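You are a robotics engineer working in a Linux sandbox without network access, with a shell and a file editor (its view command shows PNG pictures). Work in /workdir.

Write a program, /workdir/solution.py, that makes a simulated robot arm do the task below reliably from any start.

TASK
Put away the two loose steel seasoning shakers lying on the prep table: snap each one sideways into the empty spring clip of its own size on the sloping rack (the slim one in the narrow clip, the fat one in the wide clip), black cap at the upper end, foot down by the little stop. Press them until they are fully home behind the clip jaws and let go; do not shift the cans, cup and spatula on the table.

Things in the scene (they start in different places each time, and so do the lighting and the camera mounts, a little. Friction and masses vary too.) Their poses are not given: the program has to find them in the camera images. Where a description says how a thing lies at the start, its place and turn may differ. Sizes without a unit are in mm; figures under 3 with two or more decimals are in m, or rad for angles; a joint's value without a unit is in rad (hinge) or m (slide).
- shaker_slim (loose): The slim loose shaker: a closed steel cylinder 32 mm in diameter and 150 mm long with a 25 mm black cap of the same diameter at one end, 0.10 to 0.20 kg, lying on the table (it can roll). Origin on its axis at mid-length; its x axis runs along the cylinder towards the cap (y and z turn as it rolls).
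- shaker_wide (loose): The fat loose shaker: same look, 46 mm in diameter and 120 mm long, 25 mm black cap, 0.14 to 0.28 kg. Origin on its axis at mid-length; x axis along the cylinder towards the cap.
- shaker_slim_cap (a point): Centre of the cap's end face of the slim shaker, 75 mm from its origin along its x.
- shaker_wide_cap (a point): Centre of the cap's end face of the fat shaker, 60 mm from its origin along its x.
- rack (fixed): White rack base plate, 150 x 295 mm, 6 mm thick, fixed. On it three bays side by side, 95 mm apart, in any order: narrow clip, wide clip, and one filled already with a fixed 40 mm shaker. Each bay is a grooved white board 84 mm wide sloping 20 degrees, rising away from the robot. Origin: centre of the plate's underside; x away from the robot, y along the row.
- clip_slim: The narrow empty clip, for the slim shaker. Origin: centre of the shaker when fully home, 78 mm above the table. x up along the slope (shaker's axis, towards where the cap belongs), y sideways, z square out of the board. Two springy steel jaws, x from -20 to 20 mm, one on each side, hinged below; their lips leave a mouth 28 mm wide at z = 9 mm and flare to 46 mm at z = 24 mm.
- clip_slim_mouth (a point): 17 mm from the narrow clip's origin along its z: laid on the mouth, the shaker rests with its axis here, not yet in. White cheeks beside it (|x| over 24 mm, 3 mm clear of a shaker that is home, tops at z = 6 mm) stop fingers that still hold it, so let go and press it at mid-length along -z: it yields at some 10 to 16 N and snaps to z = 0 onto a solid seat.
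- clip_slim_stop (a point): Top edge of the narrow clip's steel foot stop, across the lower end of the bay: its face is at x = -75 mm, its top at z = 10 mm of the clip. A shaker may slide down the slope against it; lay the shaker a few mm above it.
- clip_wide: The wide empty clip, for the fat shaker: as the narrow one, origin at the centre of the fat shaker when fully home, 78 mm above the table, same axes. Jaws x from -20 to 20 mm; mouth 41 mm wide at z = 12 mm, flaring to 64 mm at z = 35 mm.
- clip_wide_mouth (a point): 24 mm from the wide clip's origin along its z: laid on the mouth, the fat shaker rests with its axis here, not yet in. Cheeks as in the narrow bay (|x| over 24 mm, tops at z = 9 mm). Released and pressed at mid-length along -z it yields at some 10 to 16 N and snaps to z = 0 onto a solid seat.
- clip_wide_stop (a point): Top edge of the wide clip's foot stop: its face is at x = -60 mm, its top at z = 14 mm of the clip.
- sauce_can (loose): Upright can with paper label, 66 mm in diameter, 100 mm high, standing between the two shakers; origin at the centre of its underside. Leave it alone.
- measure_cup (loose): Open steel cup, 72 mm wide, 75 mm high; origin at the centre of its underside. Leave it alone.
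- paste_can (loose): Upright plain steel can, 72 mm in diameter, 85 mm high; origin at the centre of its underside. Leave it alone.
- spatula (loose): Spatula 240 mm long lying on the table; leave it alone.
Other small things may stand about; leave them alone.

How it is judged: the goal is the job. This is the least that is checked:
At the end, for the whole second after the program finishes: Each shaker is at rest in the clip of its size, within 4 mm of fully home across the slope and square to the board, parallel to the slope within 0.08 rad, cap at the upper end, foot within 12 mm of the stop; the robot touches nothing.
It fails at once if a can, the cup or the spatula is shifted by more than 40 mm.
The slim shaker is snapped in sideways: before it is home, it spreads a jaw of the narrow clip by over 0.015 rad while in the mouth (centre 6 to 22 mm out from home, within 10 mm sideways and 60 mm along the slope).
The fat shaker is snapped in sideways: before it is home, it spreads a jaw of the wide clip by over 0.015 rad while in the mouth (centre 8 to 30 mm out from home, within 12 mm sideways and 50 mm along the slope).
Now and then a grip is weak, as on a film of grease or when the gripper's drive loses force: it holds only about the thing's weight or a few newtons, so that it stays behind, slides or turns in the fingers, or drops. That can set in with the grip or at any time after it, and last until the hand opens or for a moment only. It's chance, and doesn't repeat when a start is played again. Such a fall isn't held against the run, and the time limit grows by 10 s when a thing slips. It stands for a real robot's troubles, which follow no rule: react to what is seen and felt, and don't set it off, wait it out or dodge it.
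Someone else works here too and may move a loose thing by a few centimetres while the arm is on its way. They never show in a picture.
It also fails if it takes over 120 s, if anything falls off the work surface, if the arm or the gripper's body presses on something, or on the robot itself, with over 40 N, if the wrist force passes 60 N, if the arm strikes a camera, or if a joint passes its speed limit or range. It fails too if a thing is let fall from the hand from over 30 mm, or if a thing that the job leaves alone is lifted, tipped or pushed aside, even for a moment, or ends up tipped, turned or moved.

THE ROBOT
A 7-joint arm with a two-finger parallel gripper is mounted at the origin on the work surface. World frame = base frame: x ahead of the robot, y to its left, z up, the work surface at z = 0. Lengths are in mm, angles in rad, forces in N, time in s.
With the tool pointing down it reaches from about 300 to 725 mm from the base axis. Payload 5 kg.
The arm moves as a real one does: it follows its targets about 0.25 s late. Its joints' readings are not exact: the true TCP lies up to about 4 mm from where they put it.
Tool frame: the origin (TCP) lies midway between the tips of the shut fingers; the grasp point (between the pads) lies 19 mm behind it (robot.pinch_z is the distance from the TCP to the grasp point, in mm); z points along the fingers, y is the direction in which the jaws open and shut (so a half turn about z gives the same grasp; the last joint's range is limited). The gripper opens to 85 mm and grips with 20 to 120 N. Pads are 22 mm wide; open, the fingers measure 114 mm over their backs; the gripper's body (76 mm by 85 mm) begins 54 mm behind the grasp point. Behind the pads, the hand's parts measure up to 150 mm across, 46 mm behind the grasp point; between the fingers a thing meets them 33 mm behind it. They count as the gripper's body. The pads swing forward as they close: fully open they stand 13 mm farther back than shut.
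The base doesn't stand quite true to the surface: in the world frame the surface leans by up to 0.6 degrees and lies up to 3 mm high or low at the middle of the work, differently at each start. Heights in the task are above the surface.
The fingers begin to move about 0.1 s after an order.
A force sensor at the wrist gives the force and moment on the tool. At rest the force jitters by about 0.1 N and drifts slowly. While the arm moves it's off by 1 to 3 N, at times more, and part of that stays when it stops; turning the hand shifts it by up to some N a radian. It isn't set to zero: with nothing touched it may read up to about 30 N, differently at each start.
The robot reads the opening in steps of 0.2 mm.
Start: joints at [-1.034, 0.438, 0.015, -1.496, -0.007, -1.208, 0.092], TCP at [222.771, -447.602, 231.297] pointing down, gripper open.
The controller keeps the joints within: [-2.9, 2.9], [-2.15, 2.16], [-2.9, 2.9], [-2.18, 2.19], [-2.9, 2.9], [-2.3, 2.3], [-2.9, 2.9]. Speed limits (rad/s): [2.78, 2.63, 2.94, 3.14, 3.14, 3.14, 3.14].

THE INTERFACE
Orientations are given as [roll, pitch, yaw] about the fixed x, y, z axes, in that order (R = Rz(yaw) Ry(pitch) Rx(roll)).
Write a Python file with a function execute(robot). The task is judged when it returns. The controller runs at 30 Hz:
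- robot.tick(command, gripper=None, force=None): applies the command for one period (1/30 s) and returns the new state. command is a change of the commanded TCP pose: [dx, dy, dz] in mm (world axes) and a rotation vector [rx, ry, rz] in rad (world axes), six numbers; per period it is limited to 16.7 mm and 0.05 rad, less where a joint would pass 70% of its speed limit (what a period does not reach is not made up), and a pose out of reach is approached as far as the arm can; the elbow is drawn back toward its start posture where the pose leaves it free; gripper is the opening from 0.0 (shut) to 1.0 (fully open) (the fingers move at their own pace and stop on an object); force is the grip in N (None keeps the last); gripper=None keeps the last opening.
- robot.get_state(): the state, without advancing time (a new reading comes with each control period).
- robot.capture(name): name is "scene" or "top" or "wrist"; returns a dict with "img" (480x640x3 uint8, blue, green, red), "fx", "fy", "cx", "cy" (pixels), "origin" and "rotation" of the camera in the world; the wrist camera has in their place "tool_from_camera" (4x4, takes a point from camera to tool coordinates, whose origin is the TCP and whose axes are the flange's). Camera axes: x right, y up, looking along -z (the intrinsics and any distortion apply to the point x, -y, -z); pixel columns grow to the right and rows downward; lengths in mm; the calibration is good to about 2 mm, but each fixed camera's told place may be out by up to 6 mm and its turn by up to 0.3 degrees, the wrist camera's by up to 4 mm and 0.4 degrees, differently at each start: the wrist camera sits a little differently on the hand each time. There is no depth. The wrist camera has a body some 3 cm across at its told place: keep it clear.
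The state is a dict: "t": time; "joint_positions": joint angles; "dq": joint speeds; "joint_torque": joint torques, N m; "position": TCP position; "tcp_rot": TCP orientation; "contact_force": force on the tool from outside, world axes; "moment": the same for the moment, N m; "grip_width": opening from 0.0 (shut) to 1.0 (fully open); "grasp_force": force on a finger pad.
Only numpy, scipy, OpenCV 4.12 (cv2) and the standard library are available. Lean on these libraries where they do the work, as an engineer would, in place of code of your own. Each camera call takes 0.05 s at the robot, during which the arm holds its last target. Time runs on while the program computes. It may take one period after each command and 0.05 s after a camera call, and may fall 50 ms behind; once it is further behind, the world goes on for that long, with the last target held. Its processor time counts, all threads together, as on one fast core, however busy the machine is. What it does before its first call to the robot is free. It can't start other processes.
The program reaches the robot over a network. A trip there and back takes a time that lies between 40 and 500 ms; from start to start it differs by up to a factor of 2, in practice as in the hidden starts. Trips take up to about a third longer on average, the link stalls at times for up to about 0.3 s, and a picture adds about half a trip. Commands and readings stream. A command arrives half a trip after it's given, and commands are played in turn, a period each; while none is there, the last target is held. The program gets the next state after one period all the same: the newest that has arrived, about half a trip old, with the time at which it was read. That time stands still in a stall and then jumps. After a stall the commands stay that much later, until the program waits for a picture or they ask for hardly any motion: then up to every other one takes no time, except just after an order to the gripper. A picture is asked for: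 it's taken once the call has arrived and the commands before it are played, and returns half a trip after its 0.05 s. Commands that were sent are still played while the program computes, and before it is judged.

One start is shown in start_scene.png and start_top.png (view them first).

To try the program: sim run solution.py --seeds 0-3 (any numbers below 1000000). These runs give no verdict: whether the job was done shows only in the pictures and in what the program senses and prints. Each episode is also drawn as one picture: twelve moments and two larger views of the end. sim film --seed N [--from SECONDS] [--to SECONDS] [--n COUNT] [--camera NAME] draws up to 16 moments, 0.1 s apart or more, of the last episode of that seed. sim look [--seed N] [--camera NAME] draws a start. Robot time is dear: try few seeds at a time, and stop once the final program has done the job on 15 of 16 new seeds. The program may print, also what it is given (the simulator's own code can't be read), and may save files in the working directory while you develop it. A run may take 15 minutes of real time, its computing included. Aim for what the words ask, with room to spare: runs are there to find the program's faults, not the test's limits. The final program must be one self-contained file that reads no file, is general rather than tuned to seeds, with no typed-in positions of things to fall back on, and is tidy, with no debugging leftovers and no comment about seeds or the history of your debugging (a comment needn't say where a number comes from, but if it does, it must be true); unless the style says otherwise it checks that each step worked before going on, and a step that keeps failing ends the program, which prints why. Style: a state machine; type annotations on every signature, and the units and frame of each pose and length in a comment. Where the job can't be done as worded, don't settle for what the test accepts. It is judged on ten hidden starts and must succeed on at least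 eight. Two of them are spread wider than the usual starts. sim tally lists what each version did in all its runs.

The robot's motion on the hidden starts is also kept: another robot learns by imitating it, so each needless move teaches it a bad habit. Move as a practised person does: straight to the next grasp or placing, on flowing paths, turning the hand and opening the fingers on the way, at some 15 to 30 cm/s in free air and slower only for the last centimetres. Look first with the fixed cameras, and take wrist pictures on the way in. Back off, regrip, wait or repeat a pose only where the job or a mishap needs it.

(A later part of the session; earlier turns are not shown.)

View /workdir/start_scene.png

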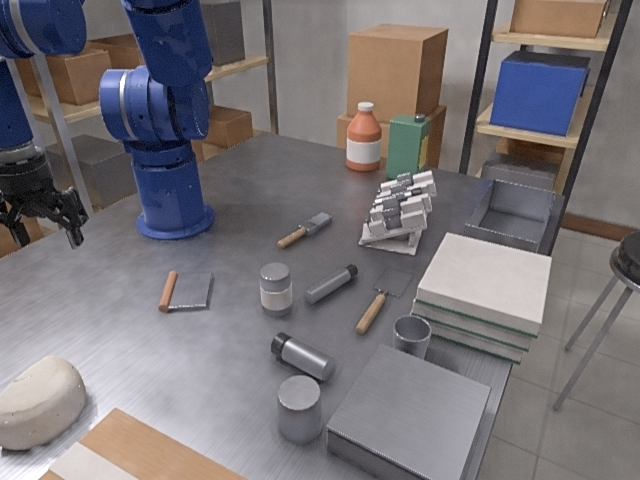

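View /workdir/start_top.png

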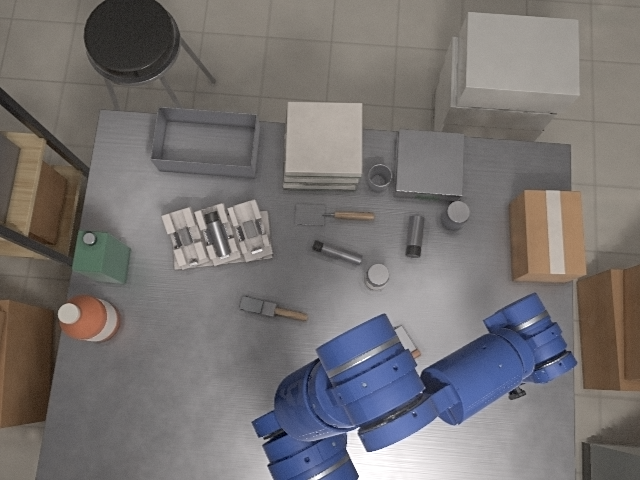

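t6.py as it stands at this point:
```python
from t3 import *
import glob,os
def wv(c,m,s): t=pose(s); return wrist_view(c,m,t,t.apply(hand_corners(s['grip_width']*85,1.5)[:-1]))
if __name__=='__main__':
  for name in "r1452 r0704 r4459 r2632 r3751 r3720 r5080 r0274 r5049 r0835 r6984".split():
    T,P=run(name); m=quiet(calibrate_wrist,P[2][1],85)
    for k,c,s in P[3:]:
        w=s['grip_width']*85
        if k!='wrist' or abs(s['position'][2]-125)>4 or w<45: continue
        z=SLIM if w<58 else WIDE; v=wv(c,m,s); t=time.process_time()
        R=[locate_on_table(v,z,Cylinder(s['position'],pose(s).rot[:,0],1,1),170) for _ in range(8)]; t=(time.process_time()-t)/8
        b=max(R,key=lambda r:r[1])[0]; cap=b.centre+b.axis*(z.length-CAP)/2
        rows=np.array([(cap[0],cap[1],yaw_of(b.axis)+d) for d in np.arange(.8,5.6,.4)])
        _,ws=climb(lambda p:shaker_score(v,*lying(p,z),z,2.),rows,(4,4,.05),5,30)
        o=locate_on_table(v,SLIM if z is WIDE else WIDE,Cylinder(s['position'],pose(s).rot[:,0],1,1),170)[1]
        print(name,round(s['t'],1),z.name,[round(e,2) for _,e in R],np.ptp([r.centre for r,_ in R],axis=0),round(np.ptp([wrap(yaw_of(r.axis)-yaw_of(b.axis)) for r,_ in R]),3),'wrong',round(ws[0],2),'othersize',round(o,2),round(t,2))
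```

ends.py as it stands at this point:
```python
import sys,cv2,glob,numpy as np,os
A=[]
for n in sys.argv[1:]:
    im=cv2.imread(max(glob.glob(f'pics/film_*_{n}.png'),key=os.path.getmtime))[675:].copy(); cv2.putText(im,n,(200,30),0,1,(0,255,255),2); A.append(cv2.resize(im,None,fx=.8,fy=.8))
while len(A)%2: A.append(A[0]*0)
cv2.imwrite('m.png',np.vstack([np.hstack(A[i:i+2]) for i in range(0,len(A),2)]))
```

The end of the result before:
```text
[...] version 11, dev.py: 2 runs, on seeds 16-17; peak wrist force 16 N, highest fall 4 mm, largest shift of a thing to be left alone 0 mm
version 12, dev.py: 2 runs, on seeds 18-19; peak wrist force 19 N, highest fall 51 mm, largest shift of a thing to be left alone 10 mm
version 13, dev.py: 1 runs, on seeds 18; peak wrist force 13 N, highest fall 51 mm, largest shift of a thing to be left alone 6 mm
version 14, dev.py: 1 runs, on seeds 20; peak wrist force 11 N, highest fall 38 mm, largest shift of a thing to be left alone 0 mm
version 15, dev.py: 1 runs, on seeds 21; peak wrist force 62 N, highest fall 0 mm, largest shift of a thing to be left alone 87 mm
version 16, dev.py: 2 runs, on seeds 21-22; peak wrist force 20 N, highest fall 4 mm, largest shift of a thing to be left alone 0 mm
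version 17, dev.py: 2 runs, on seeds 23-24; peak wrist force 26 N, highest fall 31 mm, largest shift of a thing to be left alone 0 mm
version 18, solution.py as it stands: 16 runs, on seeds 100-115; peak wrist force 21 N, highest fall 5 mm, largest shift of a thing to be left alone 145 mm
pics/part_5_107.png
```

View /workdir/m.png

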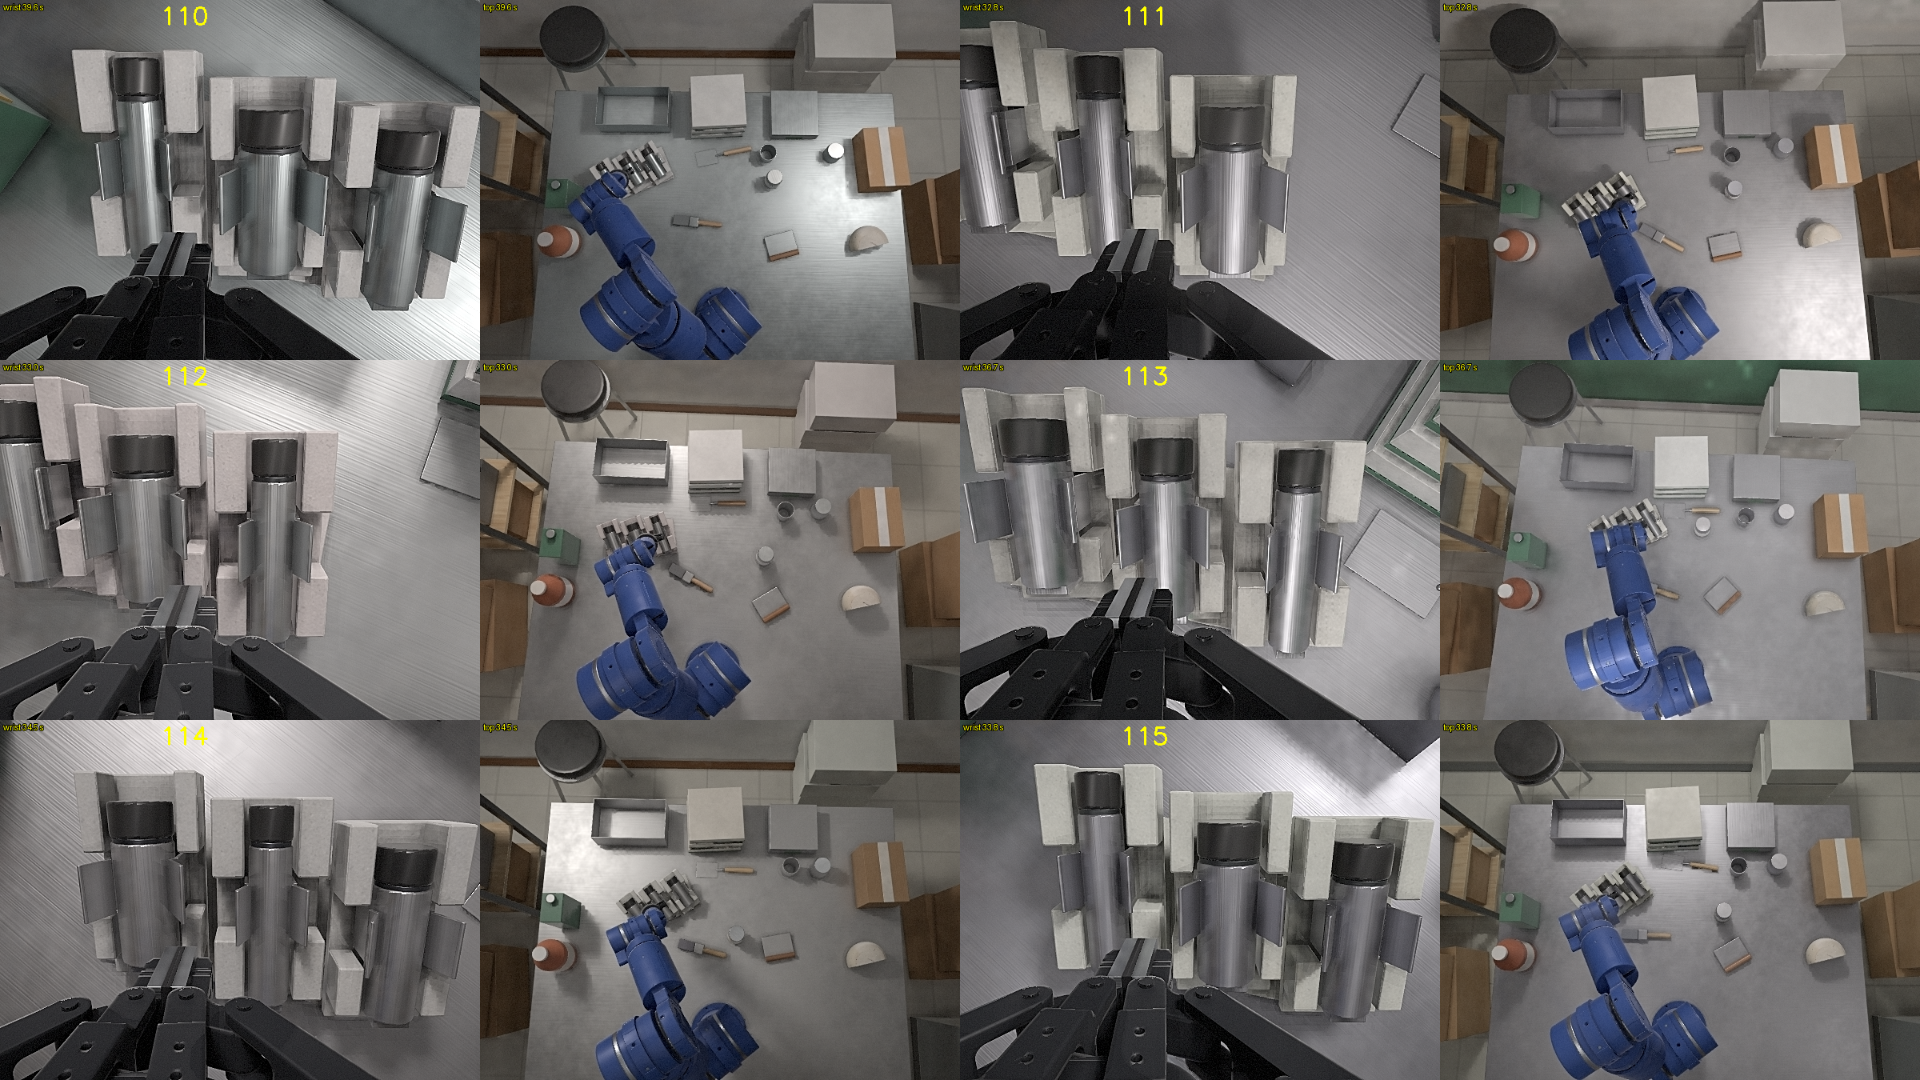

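```bash
cd /workdir && python3 - <<'E'
import cv2,glob,os,numpy as np
A=[]
for n in range(100,116):
    im=cv2.imread(max(glob.glob(f'pics/film_*_{n}.png'),key=os.path.getmtime)); a=im[:225,:300]; b=im[450:675,900:]
    d=np.clip(cv2.absdiff(a,b).astype(int)*4,0,255).astype(np.uint8); o=cv2.resize(np.where(d>40,d,a//3)[50:,20:260],None,fx=2,fy=2); cv2.putText(o,str(n),(5,25),0,.9,(0,255,255),2); A.append(o)
cv2.imwrite('m.png',np.vstack([np.hstack(A[i:i+4]) for i in range(0,16,4)]))
E
```

View /workdir/m.png

View /workdir/pics/part_5_107.png

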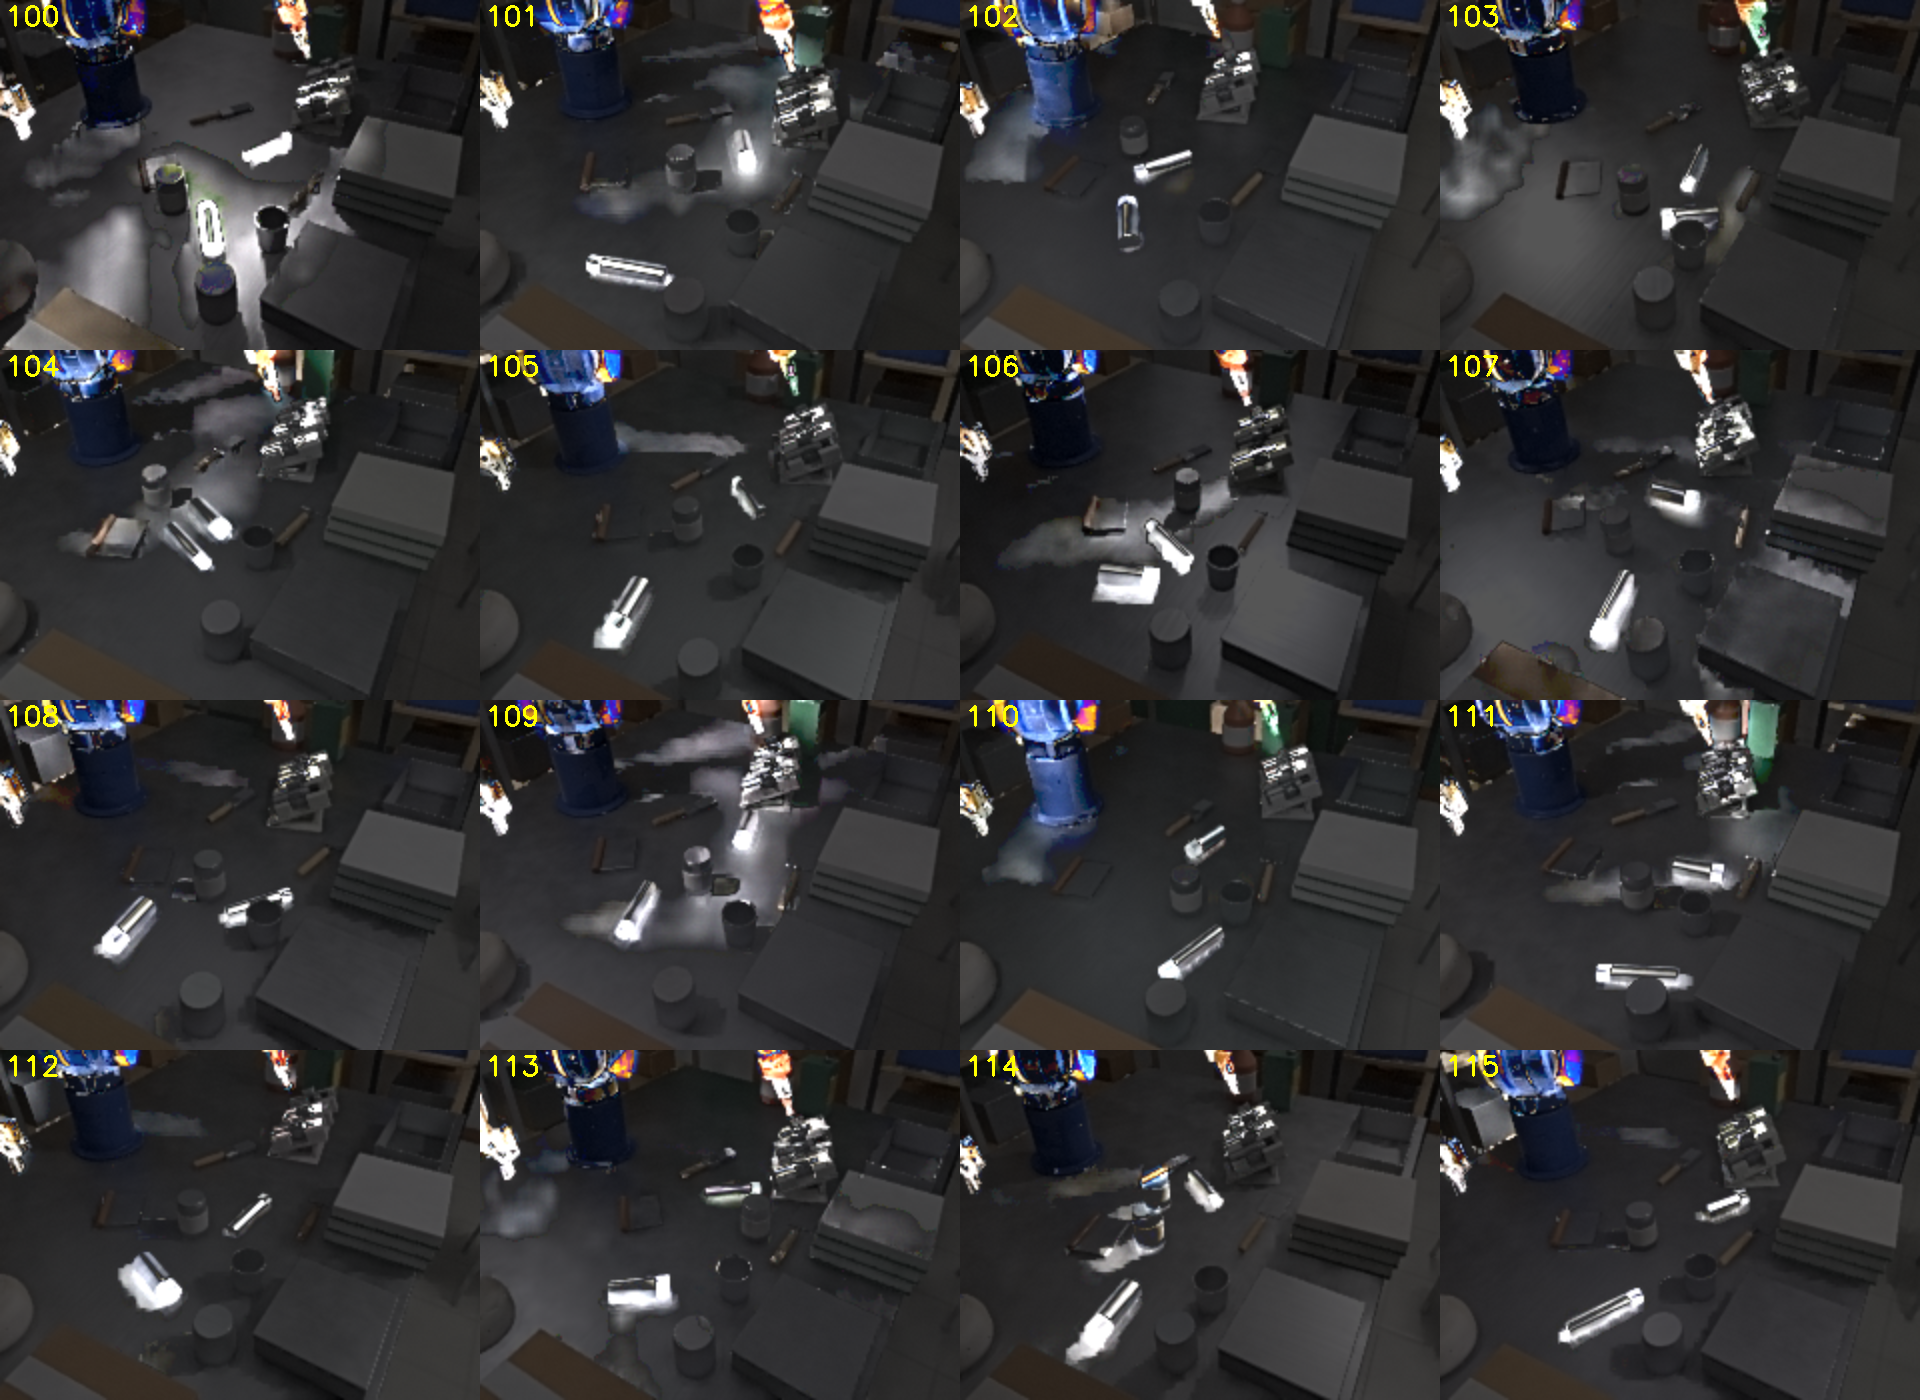

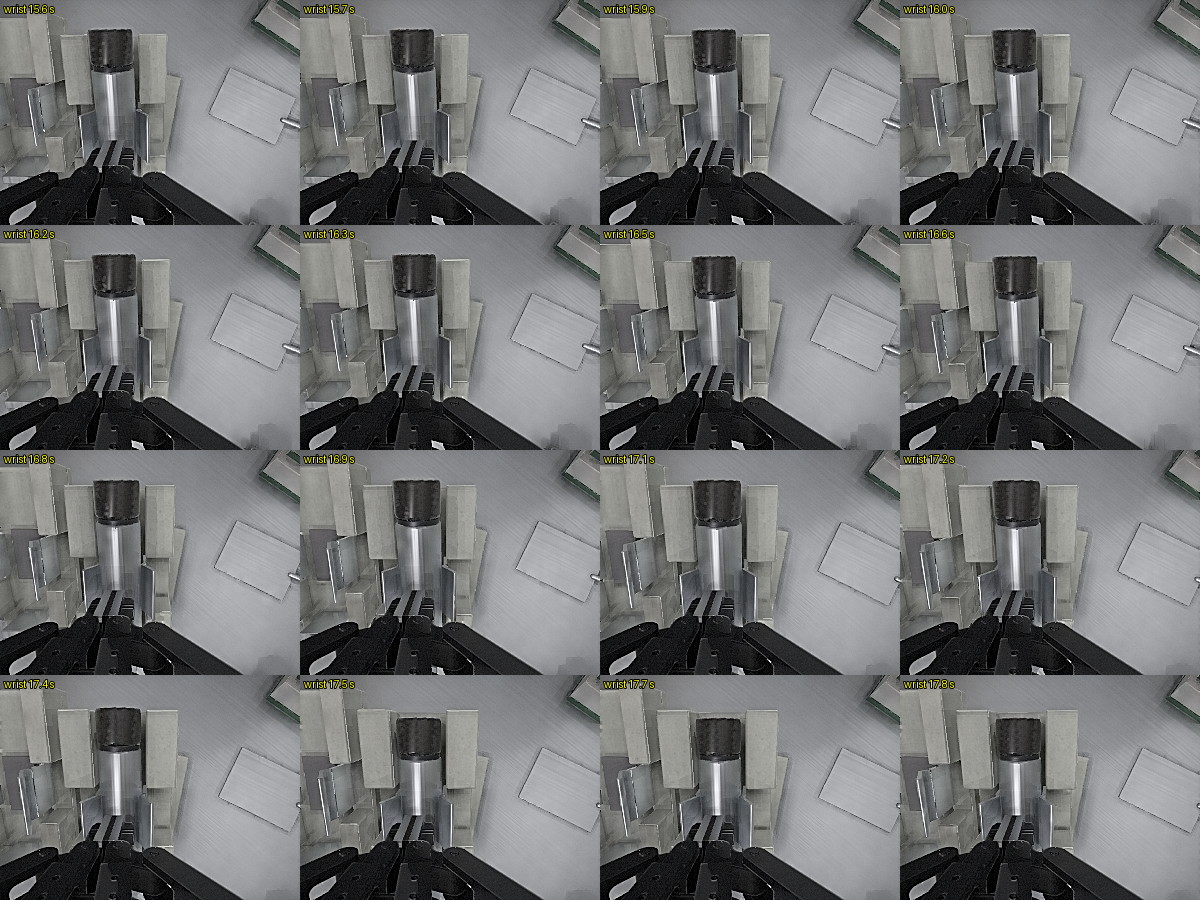

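```bash
cd /workdir && sim film --seed 114 --from 6.6 --to 9.6 --n 16 --camera scene && cp $(ls -t pics/part* | head -1) m.png; cat t1.py cap.py
```

View /workdir/m.png

```text
picture: /workdir/pics/part_6_114.png
import time,sys,glob
from u import load
from p1 import *
np.set_printoptions(precision=2,suppress=True)
def dots(im,v,P,col,k=1,off=(0,0)):
    for u in v.project(P.reshape(-1,3)): cv2.circle(im,tuple(np.round((u-off+.5)*k-.5).astype(int).tolist()),1,col,-1)
if __name__=='__main__':
  A=[]
  for i in range(16):
    d=load(f'cap{i}'); t=[time.process_time()]; print('--',i)
    top,sc=fixed_view(d['top']),fixed_view(d['scene']); t.append(time.process_time())
    rack,s=find_rack(top); t.append(time.process_time())
    cans=find_cans(top,sc,rack); t.append(time.process_time())
    spots=[cap_spots(v,rack) for v in (top,sc)]
    sh=[find_shaker((top,sc),z,rack,spots) for z in (SLIM,WIDE)]; t.append(time.process_time())
    m=calibrate_wrist(d['wrist'],85); t.append(time.process_time())
    print(rack.centre,round(rack.bay_yaw,2),[o.name for o in rack.order],np.diff(t))
    for c in sh:
        print([ (round(float(s),2),x.centre[:2].round().tolist()) for j,(s,x) in enumerate(c) if all(np.linalg.norm(x.centre-y.centre)>30 for _,y in c[:j])])
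    im=cv2.resize(d['top']['img'][130:330,130:530],None,fx=1.6,fy=1.6,interpolation=cv2.INTER_CUBIC); o=(130,130)
    for z,col in((SLIM,(0,0,255)),(WIDE,(0,255,0)),(FILLED,(255,0,0))): dots(im,top,rack.clip(z).apply(BAY_EDGES[z][0]),col,1.6,o)
    for z,col,c in zip((SLIM,WIDE),((0,0,255),(0,255,0)),sh):
        c=c[0][1]; dots(im,top,shaker_edges(top.origin,c.centre[None],c.axis[None],z,5)[0],col,1.6,o)
    for c in cans: dots(im,top,np.r_[c.place,c.kind[1]]+heading(np.arange(0,6.3,.4))*c.kind[2],(0,255,255),1.6,o)
    A.append(im)
  A+=[A[0]*0]*2
  cv2.imwrite('m.png',np.vstack([np.hstack(A[i:i+3]) for i in range(0,18,3)]))
import pickle, numpy as np, time, os
def execute(robot):
    o={n:robot.capture(n) for n in ("top","scene","wrist")}
    o['state']=robot.get_state()
    n=len([f for f in os.listdir('d') if f.startswith('cap')])
    pickle.dump(o,open(f'd/cap{n}.pkl','wb'))
```

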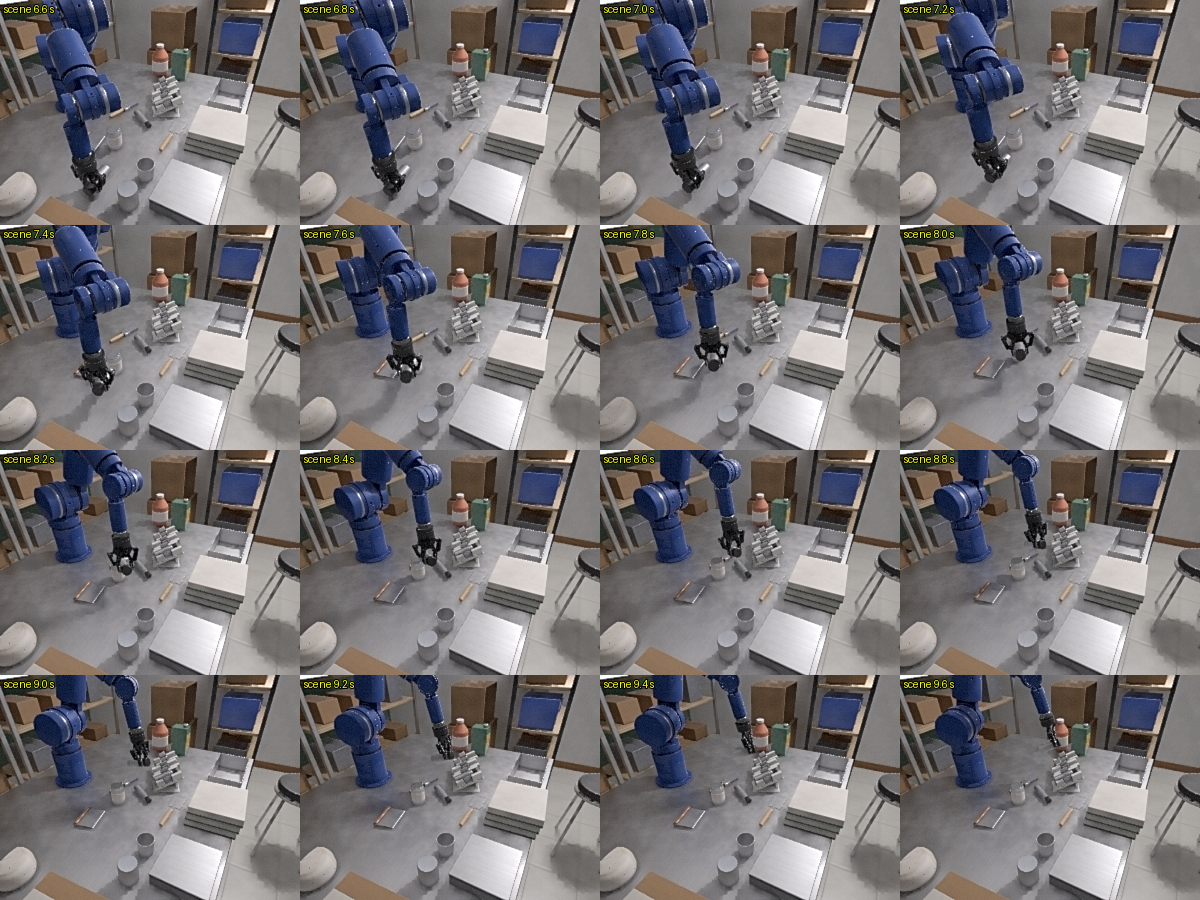

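```bash
cd /workdir && sim run cap.py --seeds 114 | head -2; cat > t14.py <<'E'
from t6 import *
import pickle
if not os.path.exists('sc.pkl'):
    S=[(f'c{i}',load(f'cap{i}')['top'],load(f'cap{i}')['scene']) for i in range(17)]
    for n in 'r2298 r5021 r3689 r4818 r7465 r9842 r4859 r6890 r7634'.split():
        T,P=run(n); S.append((n,P[0][1],P[1][1]))
    pickle.dump(S,open('sc.pkl','wb'))
S=pickle.load(open('sc.pkl','rb')); A=[]
for n,a,b in S:
    top,sc=fixed_view(a),fixed_view(b); rack,_=find_rack(top)
    im=cv2.resize(a['img'][120:330,250:490],None,fx=1.33,fy=1.33,interpolation=cv2.INTER_CUBIC); print(n,end=' ')
    for rep in range(3):
        o=io.StringIO(); t=time.process_time()
        with contextlib.redirect_stdout(o): cans=find_cans(top,sc,rack)
        print([l.split()[1] for l in o.getvalue().splitlines()],end=' ')
        for c in cans: dots(im,top,np.r_[c.place,c.kind[1]]+heading(np.arange(rep*.2,6.3,.6))*c.kind[2],(0,255,255),1.33,(250,120))
    print(round(time.process_time()-t,2)); cv2.putText(im,n,(3,16),0,.6,(0,255,255),1); A.append(im)
while len(A)%6: A.append(A[0]*0)
cv2.imwrite('m.png',np.vstack([np.hstack(A[i:i+6]) for i in range(0,len(A),6)]))
E
OMP_NUM_THREADS=1 python3 t14.py
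```

View /workdir/m.png

```text
seed 114: ran (2.59 s)
  peaks (forces smoothed over 0.04 s; joint_speed as a share of its limit): {'wrist_N': 0.02, 'joint_speed': 0.0}
c0 ['0.86', '0.8', '0.73'] ['0.86', '0.8', '0.7'] ['0.85', '0.8', '0.7'] 0.05
c1 ['0.73', '0.71', '0.62'] ['0.74', '0.71', '0.62'] ['0.74', '0.71', '0.63'] 0.05
c2 ['0.8', '0.8', '0.52'] ['0.8', '0.79', '0.53'] ['0.8', '0.78', '0.53'] 0.05
c3 ['0.81', '0.75', '0.75'] ['0.75', '0.75', '0.7'] ['0.75', '0.75', '0.7'] 0.05
c4 ['0.81', '0.79', '0.51'] ['0.81', '0.79', '0.51'] ['0.81', '0.79', '0.5'] 0.05
c5 ['0.78', '0.71', '0.48'] ['0.78', '0.71', '0.47'] ['0.78', '0.71', '0.48'] 0.06
c6 ['0.92', '0.74', '0.55'] ['0.91', '0.74', '0.65'] ['0.92', '0.74', '0.65'] 0.05
c7 ['0.82', '0.79', '0.66'] ['0.82', '0.79', '0.66'] ['0.82', '0.79', '0.66'] 0.05
c8 ['0.66', '0.57', '0.43'] ['0.67', '0.58', '0.43'] ['0.67', '0.58', '0.43'] 0.05
c9 ['0.82', '0.67', '0.67'] ['0.82', '0.67', '0.67'] ['0.82', '0.74', '0.67'] 0.05
c10 ['0.49', '0.46', '0.44'] ['0.48', '0.46', '0.44'] ['0.46', '0.44', '0.35'] 0.05
c11 ['0.85', '0.82', '0.63'] ['0.85', '0.82', '0.63'] ['0.84', '0.83', '0.63'] 0.05
c12 ['0.74', '0.68', '0.59'] ['0.75', '0.68', '0.59'] ['0.74', '0.69', '0.59'] 0.05
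c13 ['0.84', '0.7', '0.66'] ['0.84', '0.7', '0.66'] ['0.84', '0.7', '0.66'] 0.05
c14 ['0.55', '0.55', '0.53'] ['0.55', '0.54', '0.53'] ['0.55', '0.55', '0.53'] 0.05
c15 ['0.79', '0.67', '0.48'] ['0.79', '0.67', '0.48'] ['0.79', '0.78', '0.48'] 0.05
c16 ['0.72', '0.67', '0.34'] ['0.75', '0.72', '0.34'] ['0.75', '0.72', '0.34'] 0.05
r2298 ['0.86', '0.73', '0.7'] ['0.85', '0.7', '0.7'] ['0.86', '0.7', '0.69'] 0.05
r5021 ['0.92', '0.78', '0.52'] ['0.92', '0.78', '0.52'] ['0.92', '0.78', '0.6'] 0.05
r3689 ['0.77', '0.74', '0.54'] ['0.75', '0.75', '0.53'] ['0.77', '0.75', '0.58'] 0.06
r4818 ['0.85', '0.84', '0.69'] ['0.85', '0.84', '0.64'] ['0.84', '0.84', '0.7'] 0.05
r7465 ['0.63', '0.57', '0.5'] ['0.63', '0.53', '0.5'] ['0.63', '0.57', '0.5'] 0.06
r9842 ['0.82', '0.77', '0.66'] ['0.82', '0.76', '0.66'] ['0.82', '0.77', '0.66'] 0.05
r4859 ['0.71', '0.69', '0.64'] ['0.71', '0.69', '0.64'] ['0.7', '0.69', '0.64'] 0.05
r6890 ['0.85', '0.83', '0.77'] ['0.85', '0.82', '0.76'] ['0.83', '0.77', '0.74'] 0.05
r7634 ['0.79', '0.7', '0.54'] ['0.79', '0.7', '0.54'] ['0.79', '0.62', '0.55'] 0.06
```

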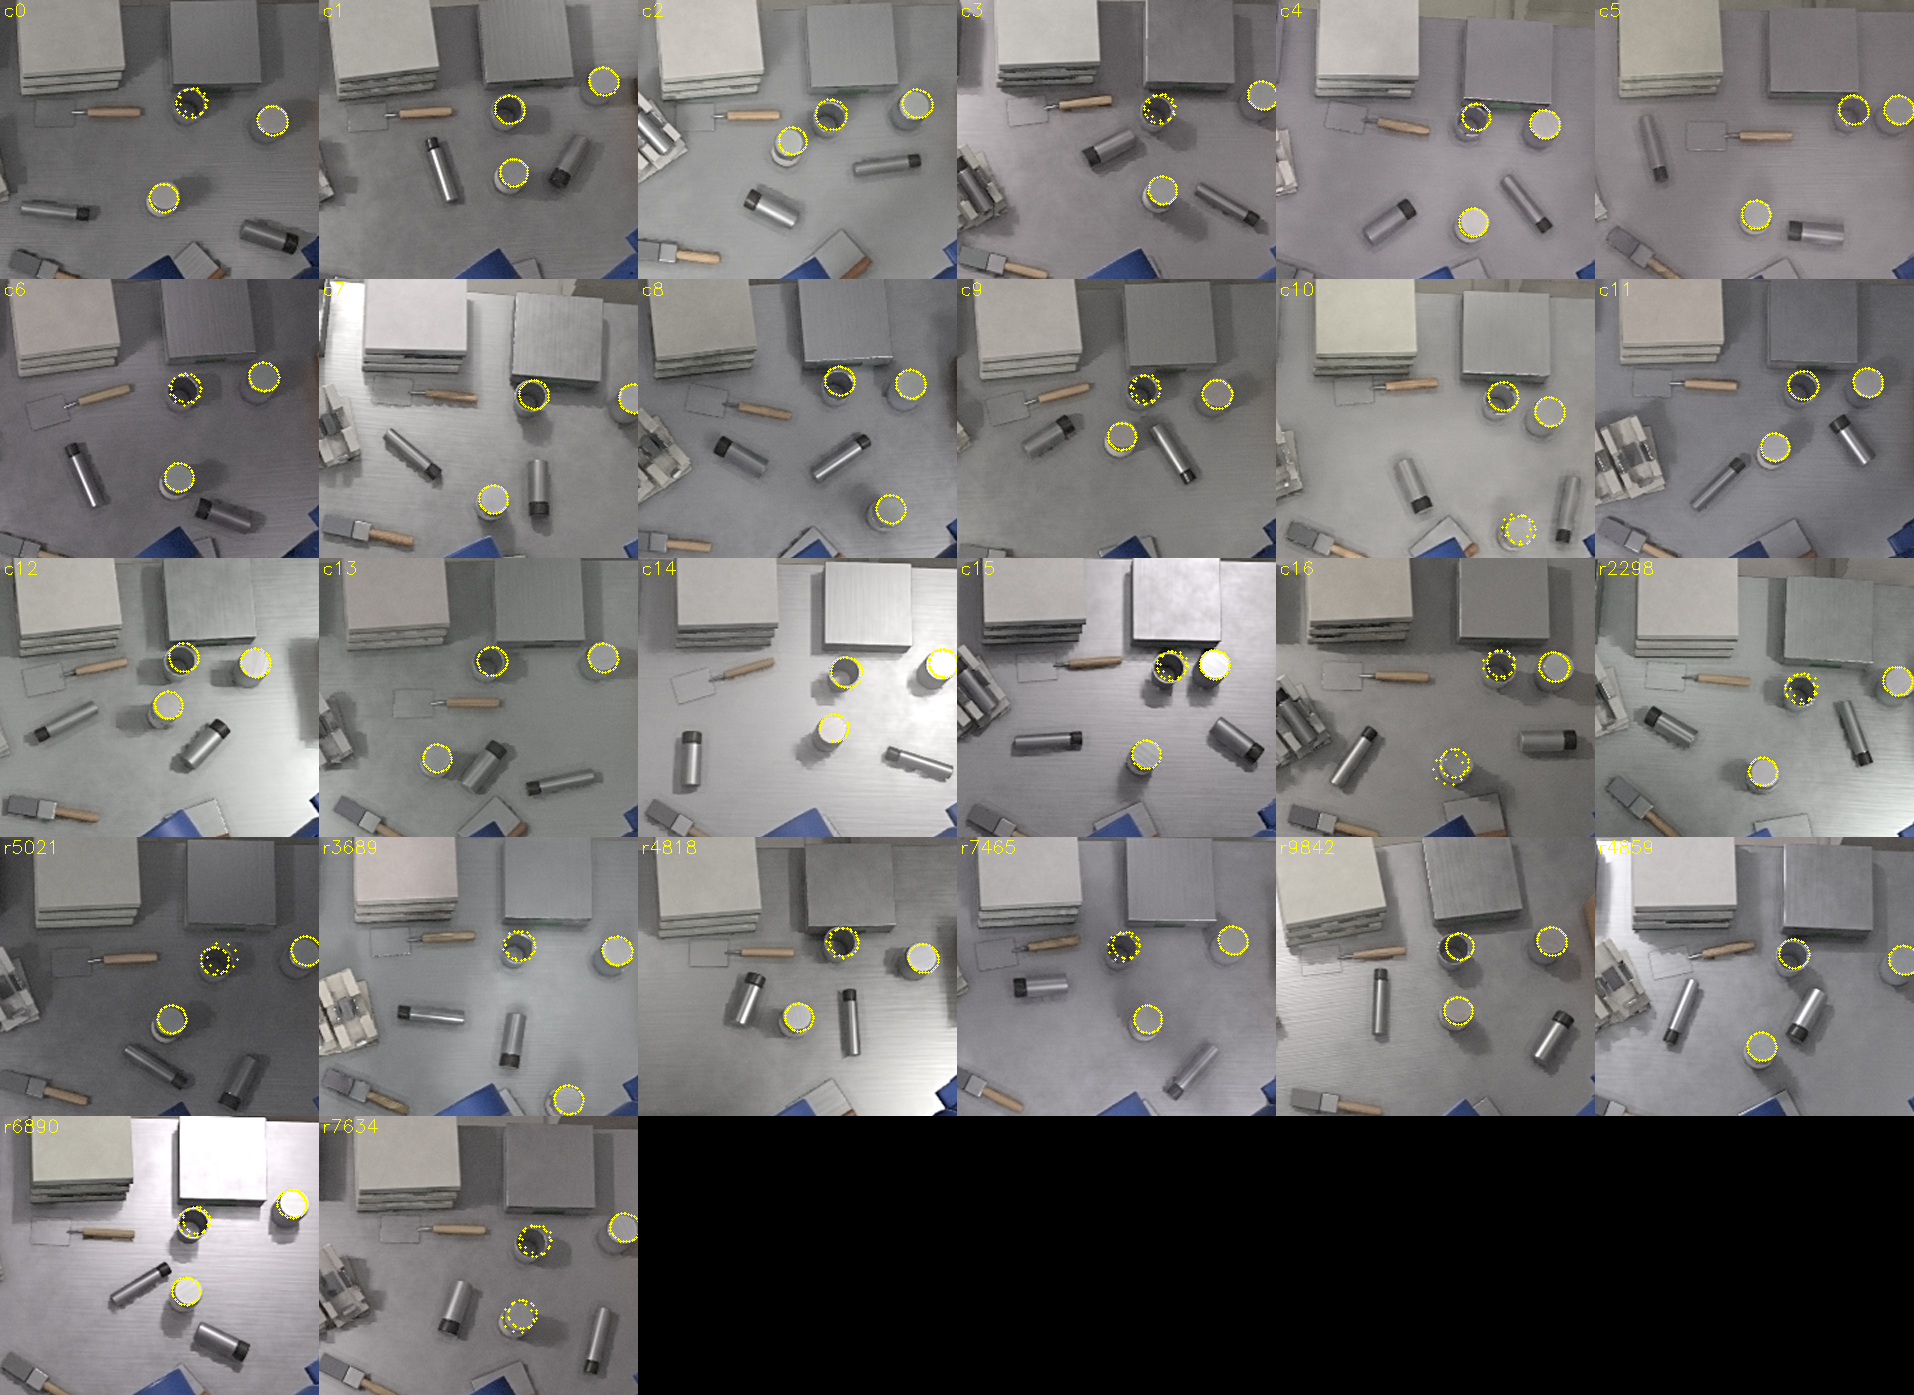

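```bash
cd /workdir && cat > t15.py <<'E'
from t6 import *
import pickle
S=pickle.load(open('sc.pkl','rb'))
def fc(top,scene,rack):
    found=[]
    spots = rim_spots(top, WORK_AREA, 32.0, 87.0, 24)
    spots = spots[rack.distance(np.c_[spots, np.full(len(spots), 30.0)]) > 25.0][:12]
    shifts=np.array(list(itertools.product(np.arange(-12.,12.1,2),repeat=2)))
    for kind in CANS:
        rows=[]
        for spot in spots:
            sp=top.origin[:2]+(spot-top.origin[:2])*(top.origin[2]-kind[1])/(top.origin[2]-87)
            g=sp+shifts; rows.append(g[can_score(top,g,kind,.8).argmax()])
        places, scores = climb(lambda p: can_score(top, p, kind, 0.8), np.array(rows), (1.0, 1.0), 2, 12)
        for place, score in zip(places[:7], scores):
            other, second = climb(lambda p: can_score(scene, p, kind, 0.8), place[None], (7.0, 7.0), 4, 50)
            found.append((score + second[0], (place + other[0]) / 2, kind,score))
    out=[]
    for s,p,k,a in sorted(found,key=lambda i:-i[0]):
        if all(np.linalg.norm(p-q[1])>60 for q in out): out.append((s,p,k,a))
    return out[:5]
for n,a,b in S:
    top,sc=fixed_view(a),fixed_view(b); rack,_=find_rack(top); t=time.process_time(); o=fc(top,sc,rack)
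    print(n,*[f"{s:.2f}({a:.2f}) {p.round().astype(int)} h{k[1]:.0f} |" for s,p,k,a in o],round(time.process_time()-t,2))
E
OMP_NUM_THREADS=1 python3 t15.py
```

```text
c0 0.86(0.41) [ 471 -166] h100 | 0.79(0.42) [ 639 -411] h85 | 0.70(0.34) [ 682 -236] h85 | 0.32(0.19) [ 335 -234] h75 | 0.32(0.16) [ 392 -361] h85 | 0.1
c1 0.74(0.40) [ 714 -458] h85 | 0.71(0.35) [ 518 -236] h100 | 0.62(0.31) [ 664 -243] h85 | 0.32(0.22) [ 647 -302] h75 | 0.28(0.22) [ 498 -321] h100 | 0.09
c2 0.80(0.44) [ 669 -417] h85 | 0.60(0.28) [ 587 -129] h85 | 0.53(0.28) [ 654 -228] h75 | 0.36(0.17) [764 130] h100 | 0.25(0.19) [ 389 -586] h75 | 0.09
c3 0.75(0.42) [ 696 -459] h85 | 0.75(0.34) [ 475 -235] h100 | 0.70(0.35) [ 659 -230] h85 | 0.32(0.17) [779 -81] h100 | 0.28(0.18) [469 585] h75 | 0.09
c4 0.81(0.41) [ 435 -229] h100 | 0.79(0.45) [ 667 -381] h85 | 0.51(0.25) [ 669 -226] h100 | 0.27(0.20) [ 318 -242] h75 | 0.27(0.17) [782 -60] h75 | 0.09
c5 0.78(0.33) [ 446 -167] h100 | 0.71(0.37) [ 684 -483] h85 | 0.48(0.21) [ 683 -383] h85 | 0.25(0.14) [ 687 -548] h85 | 0.23(0.18) [ 381 -582] h100 | 0.1
c6 0.92(0.39) [ 448 -193] h100 | 0.74(0.41) [ 658 -403] h85 | 0.66(0.33) [ 647 -230] h85 | 0.36(0.18) [785 -63] h75 | 0.32(0.24) [463 560] h100 | 0.1
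c7 0.82(0.43) [ 689 -468] h85 | 0.78(0.34) [ 438 -174] h100 | 0.66(0.36) [ 679 -250] h85 | 0.30(0.23) [366 143] h75 | 0.27(0.21) [ 327 -158] h85 | 0.09
c8 0.67(0.37) [ 658 -429] h85 | 0.54(0.31) [ 675 -272] h75 | 0.43(0.21) [ 383 -353] h100 | 0.29(0.20) [ 686 -364] h100 | 0.26(0.18) [ 394 -600] h85 | 0.09
c9 0.82(0.40) [ 655 -386] h85 | 0.67(0.34) [ 565 -168] h100 | 0.66(0.34) [ 673 -227] h85 | 0.33(0.16) [ 696 -287] h100 | 0.31(0.25) [ 408 -589] h100 | 0.09
c10 0.49(0.26) [ 366 -324] h100 | 0.46(0.25) [ 662 -288] h85 | 0.44(0.24) [ 631 -390] h85 | 0.22(0.18) [332 143] h100 | 0.21(0.17) [ 521 -550] h100 | 0.09
c11 0.85(0.44) [ 676 -415] h85 | 0.82(0.40) [ 523 -208] h100 | 0.63(0.30) [ 667 -271] h85 | 0.34(0.18) [786 -59] h75 | 0.26(0.18) [ 568 -356] h100 | 0.09
c12 0.74(0.41) [ 663 -379] h85 | 0.69(0.34) [ 574 -179] h100 | 0.59(0.33) [ 684 -222] h85 | 0.32(0.26) [ 405 -596] h100 | 0.31(0.27) [ 310 -183] h75 | 0.09
c13 0.84(0.32) [465 -59] h100 | 0.70(0.42) [ 688 -430] h85 | 0.66(0.34) [ 683 -184] h85 | 0.29(0.16) [796 519] h85 | 0.29(0.20) [ 309 -213] h100 | 0.09
c14 0.55(0.36) [ 656 -243] h75 | 0.55(0.34) [ 680 -455] h85 | 0.53(0.33) [ 524 -214] h100 | 0.31(0.24) [ 640 -409] h85 | 0.27(0.25) [ 223 -614] h100 | 0.09
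c15 0.79(0.49) [ 667 -372] h85 | 0.67(0.41) [ 662 -276] h85 | 0.48(0.32) [ 460 -217] h100 | 0.32(0.27) [ 603 -244] h75 | 0.28(0.21) [ 604 -346] h75 | 0.09
c16 0.75(0.39) [ 656 -290] h100 | 0.72(0.41) [ 655 -409] h85 | 0.34(0.21) [ 438 -189] h100 | 0.33(0.20) [466 591] h75 | 0.27(0.19) [ 484 -431] h75 | 0.09
r2298 0.86(0.40) [ 458 -167] h100 | 0.69(0.37) [ 650 -243] h85 | 0.69(0.45) [ 682 -458] h85 | 0.35(0.25) [ 392 -593] h75 | 0.28(0.21) [ 647 -183] h75 | 0.09
r5021 0.92(0.44) [ 497 -155] h100 | 0.78(0.43) [ 655 -449] h85 | 0.52(0.38) [ 625 -247] h100 | 0.35(0.18) [781 -62] h85 | 0.27(0.16) [ 338 -283] h85 | 0.09
r3689 0.77(0.44) [ 650 -442] h85 | 0.75(0.31) [ 321 -327] h100 | 0.58(0.31) [ 659 -229] h85 | 0.30(0.18) [ 311 -182] h85 | 0.25(0.19) [ 358 -499] h75 | 0.09
r4818 0.84(0.41) [ 519 -159] h100 | 0.84(0.47) [ 649 -439] h85 | 0.69(0.39) [ 689 -266] h85 | 0.35(0.22) [ 393 -592] h75 | 0.31(0.22) [592 -61] h85 | 0.09
r7465 0.63(0.33) [ 677 -437] h85 | 0.53(0.32) [ 660 -189] h85 | 0.50(0.31) [ 495 -239] h100 | 0.45(0.17) [254 639] h85 | 0.27(0.18) [778 -69] h100 | 0.09
r9842 0.77(0.35) [ 648 -438] h85 | 0.71(0.38) [ 657 -228] h85 | 0.66(0.26) [ 518 -208] h100 | 0.28(0.23) [729 104] h100 | 0.27(0.17) [ 455 -239] h75 | 0.09
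r4859 0.71(0.34) [ 450 -156] h100 | 0.69(0.37) [ 654 -462] h85 | 0.64(0.36) [ 660 -224] h85 | 0.35(0.20) [ 483 -227] h85 | 0.27(0.21) [ 305 -178] h85 | 0.09
r6890 0.85(0.48) [ 668 -239] h100 | 0.83(0.41) [ 714 -456] h85 | 0.76(0.34) [ 508 -215] h100 | 0.45(0.31) [ 606 -221] h75 | 0.32(0.24) [ 293 -200] h75 | 0.09
r7634 0.79(0.46) [ 671 -446] h85 | 0.70(0.34) [ 471 -217] h100 | 0.54(0.28) [ 639 -249] h75 | 0.38(0.19) [782 -62] h85 | 0.33(0.20) [756 214] h85 | 0.09
```

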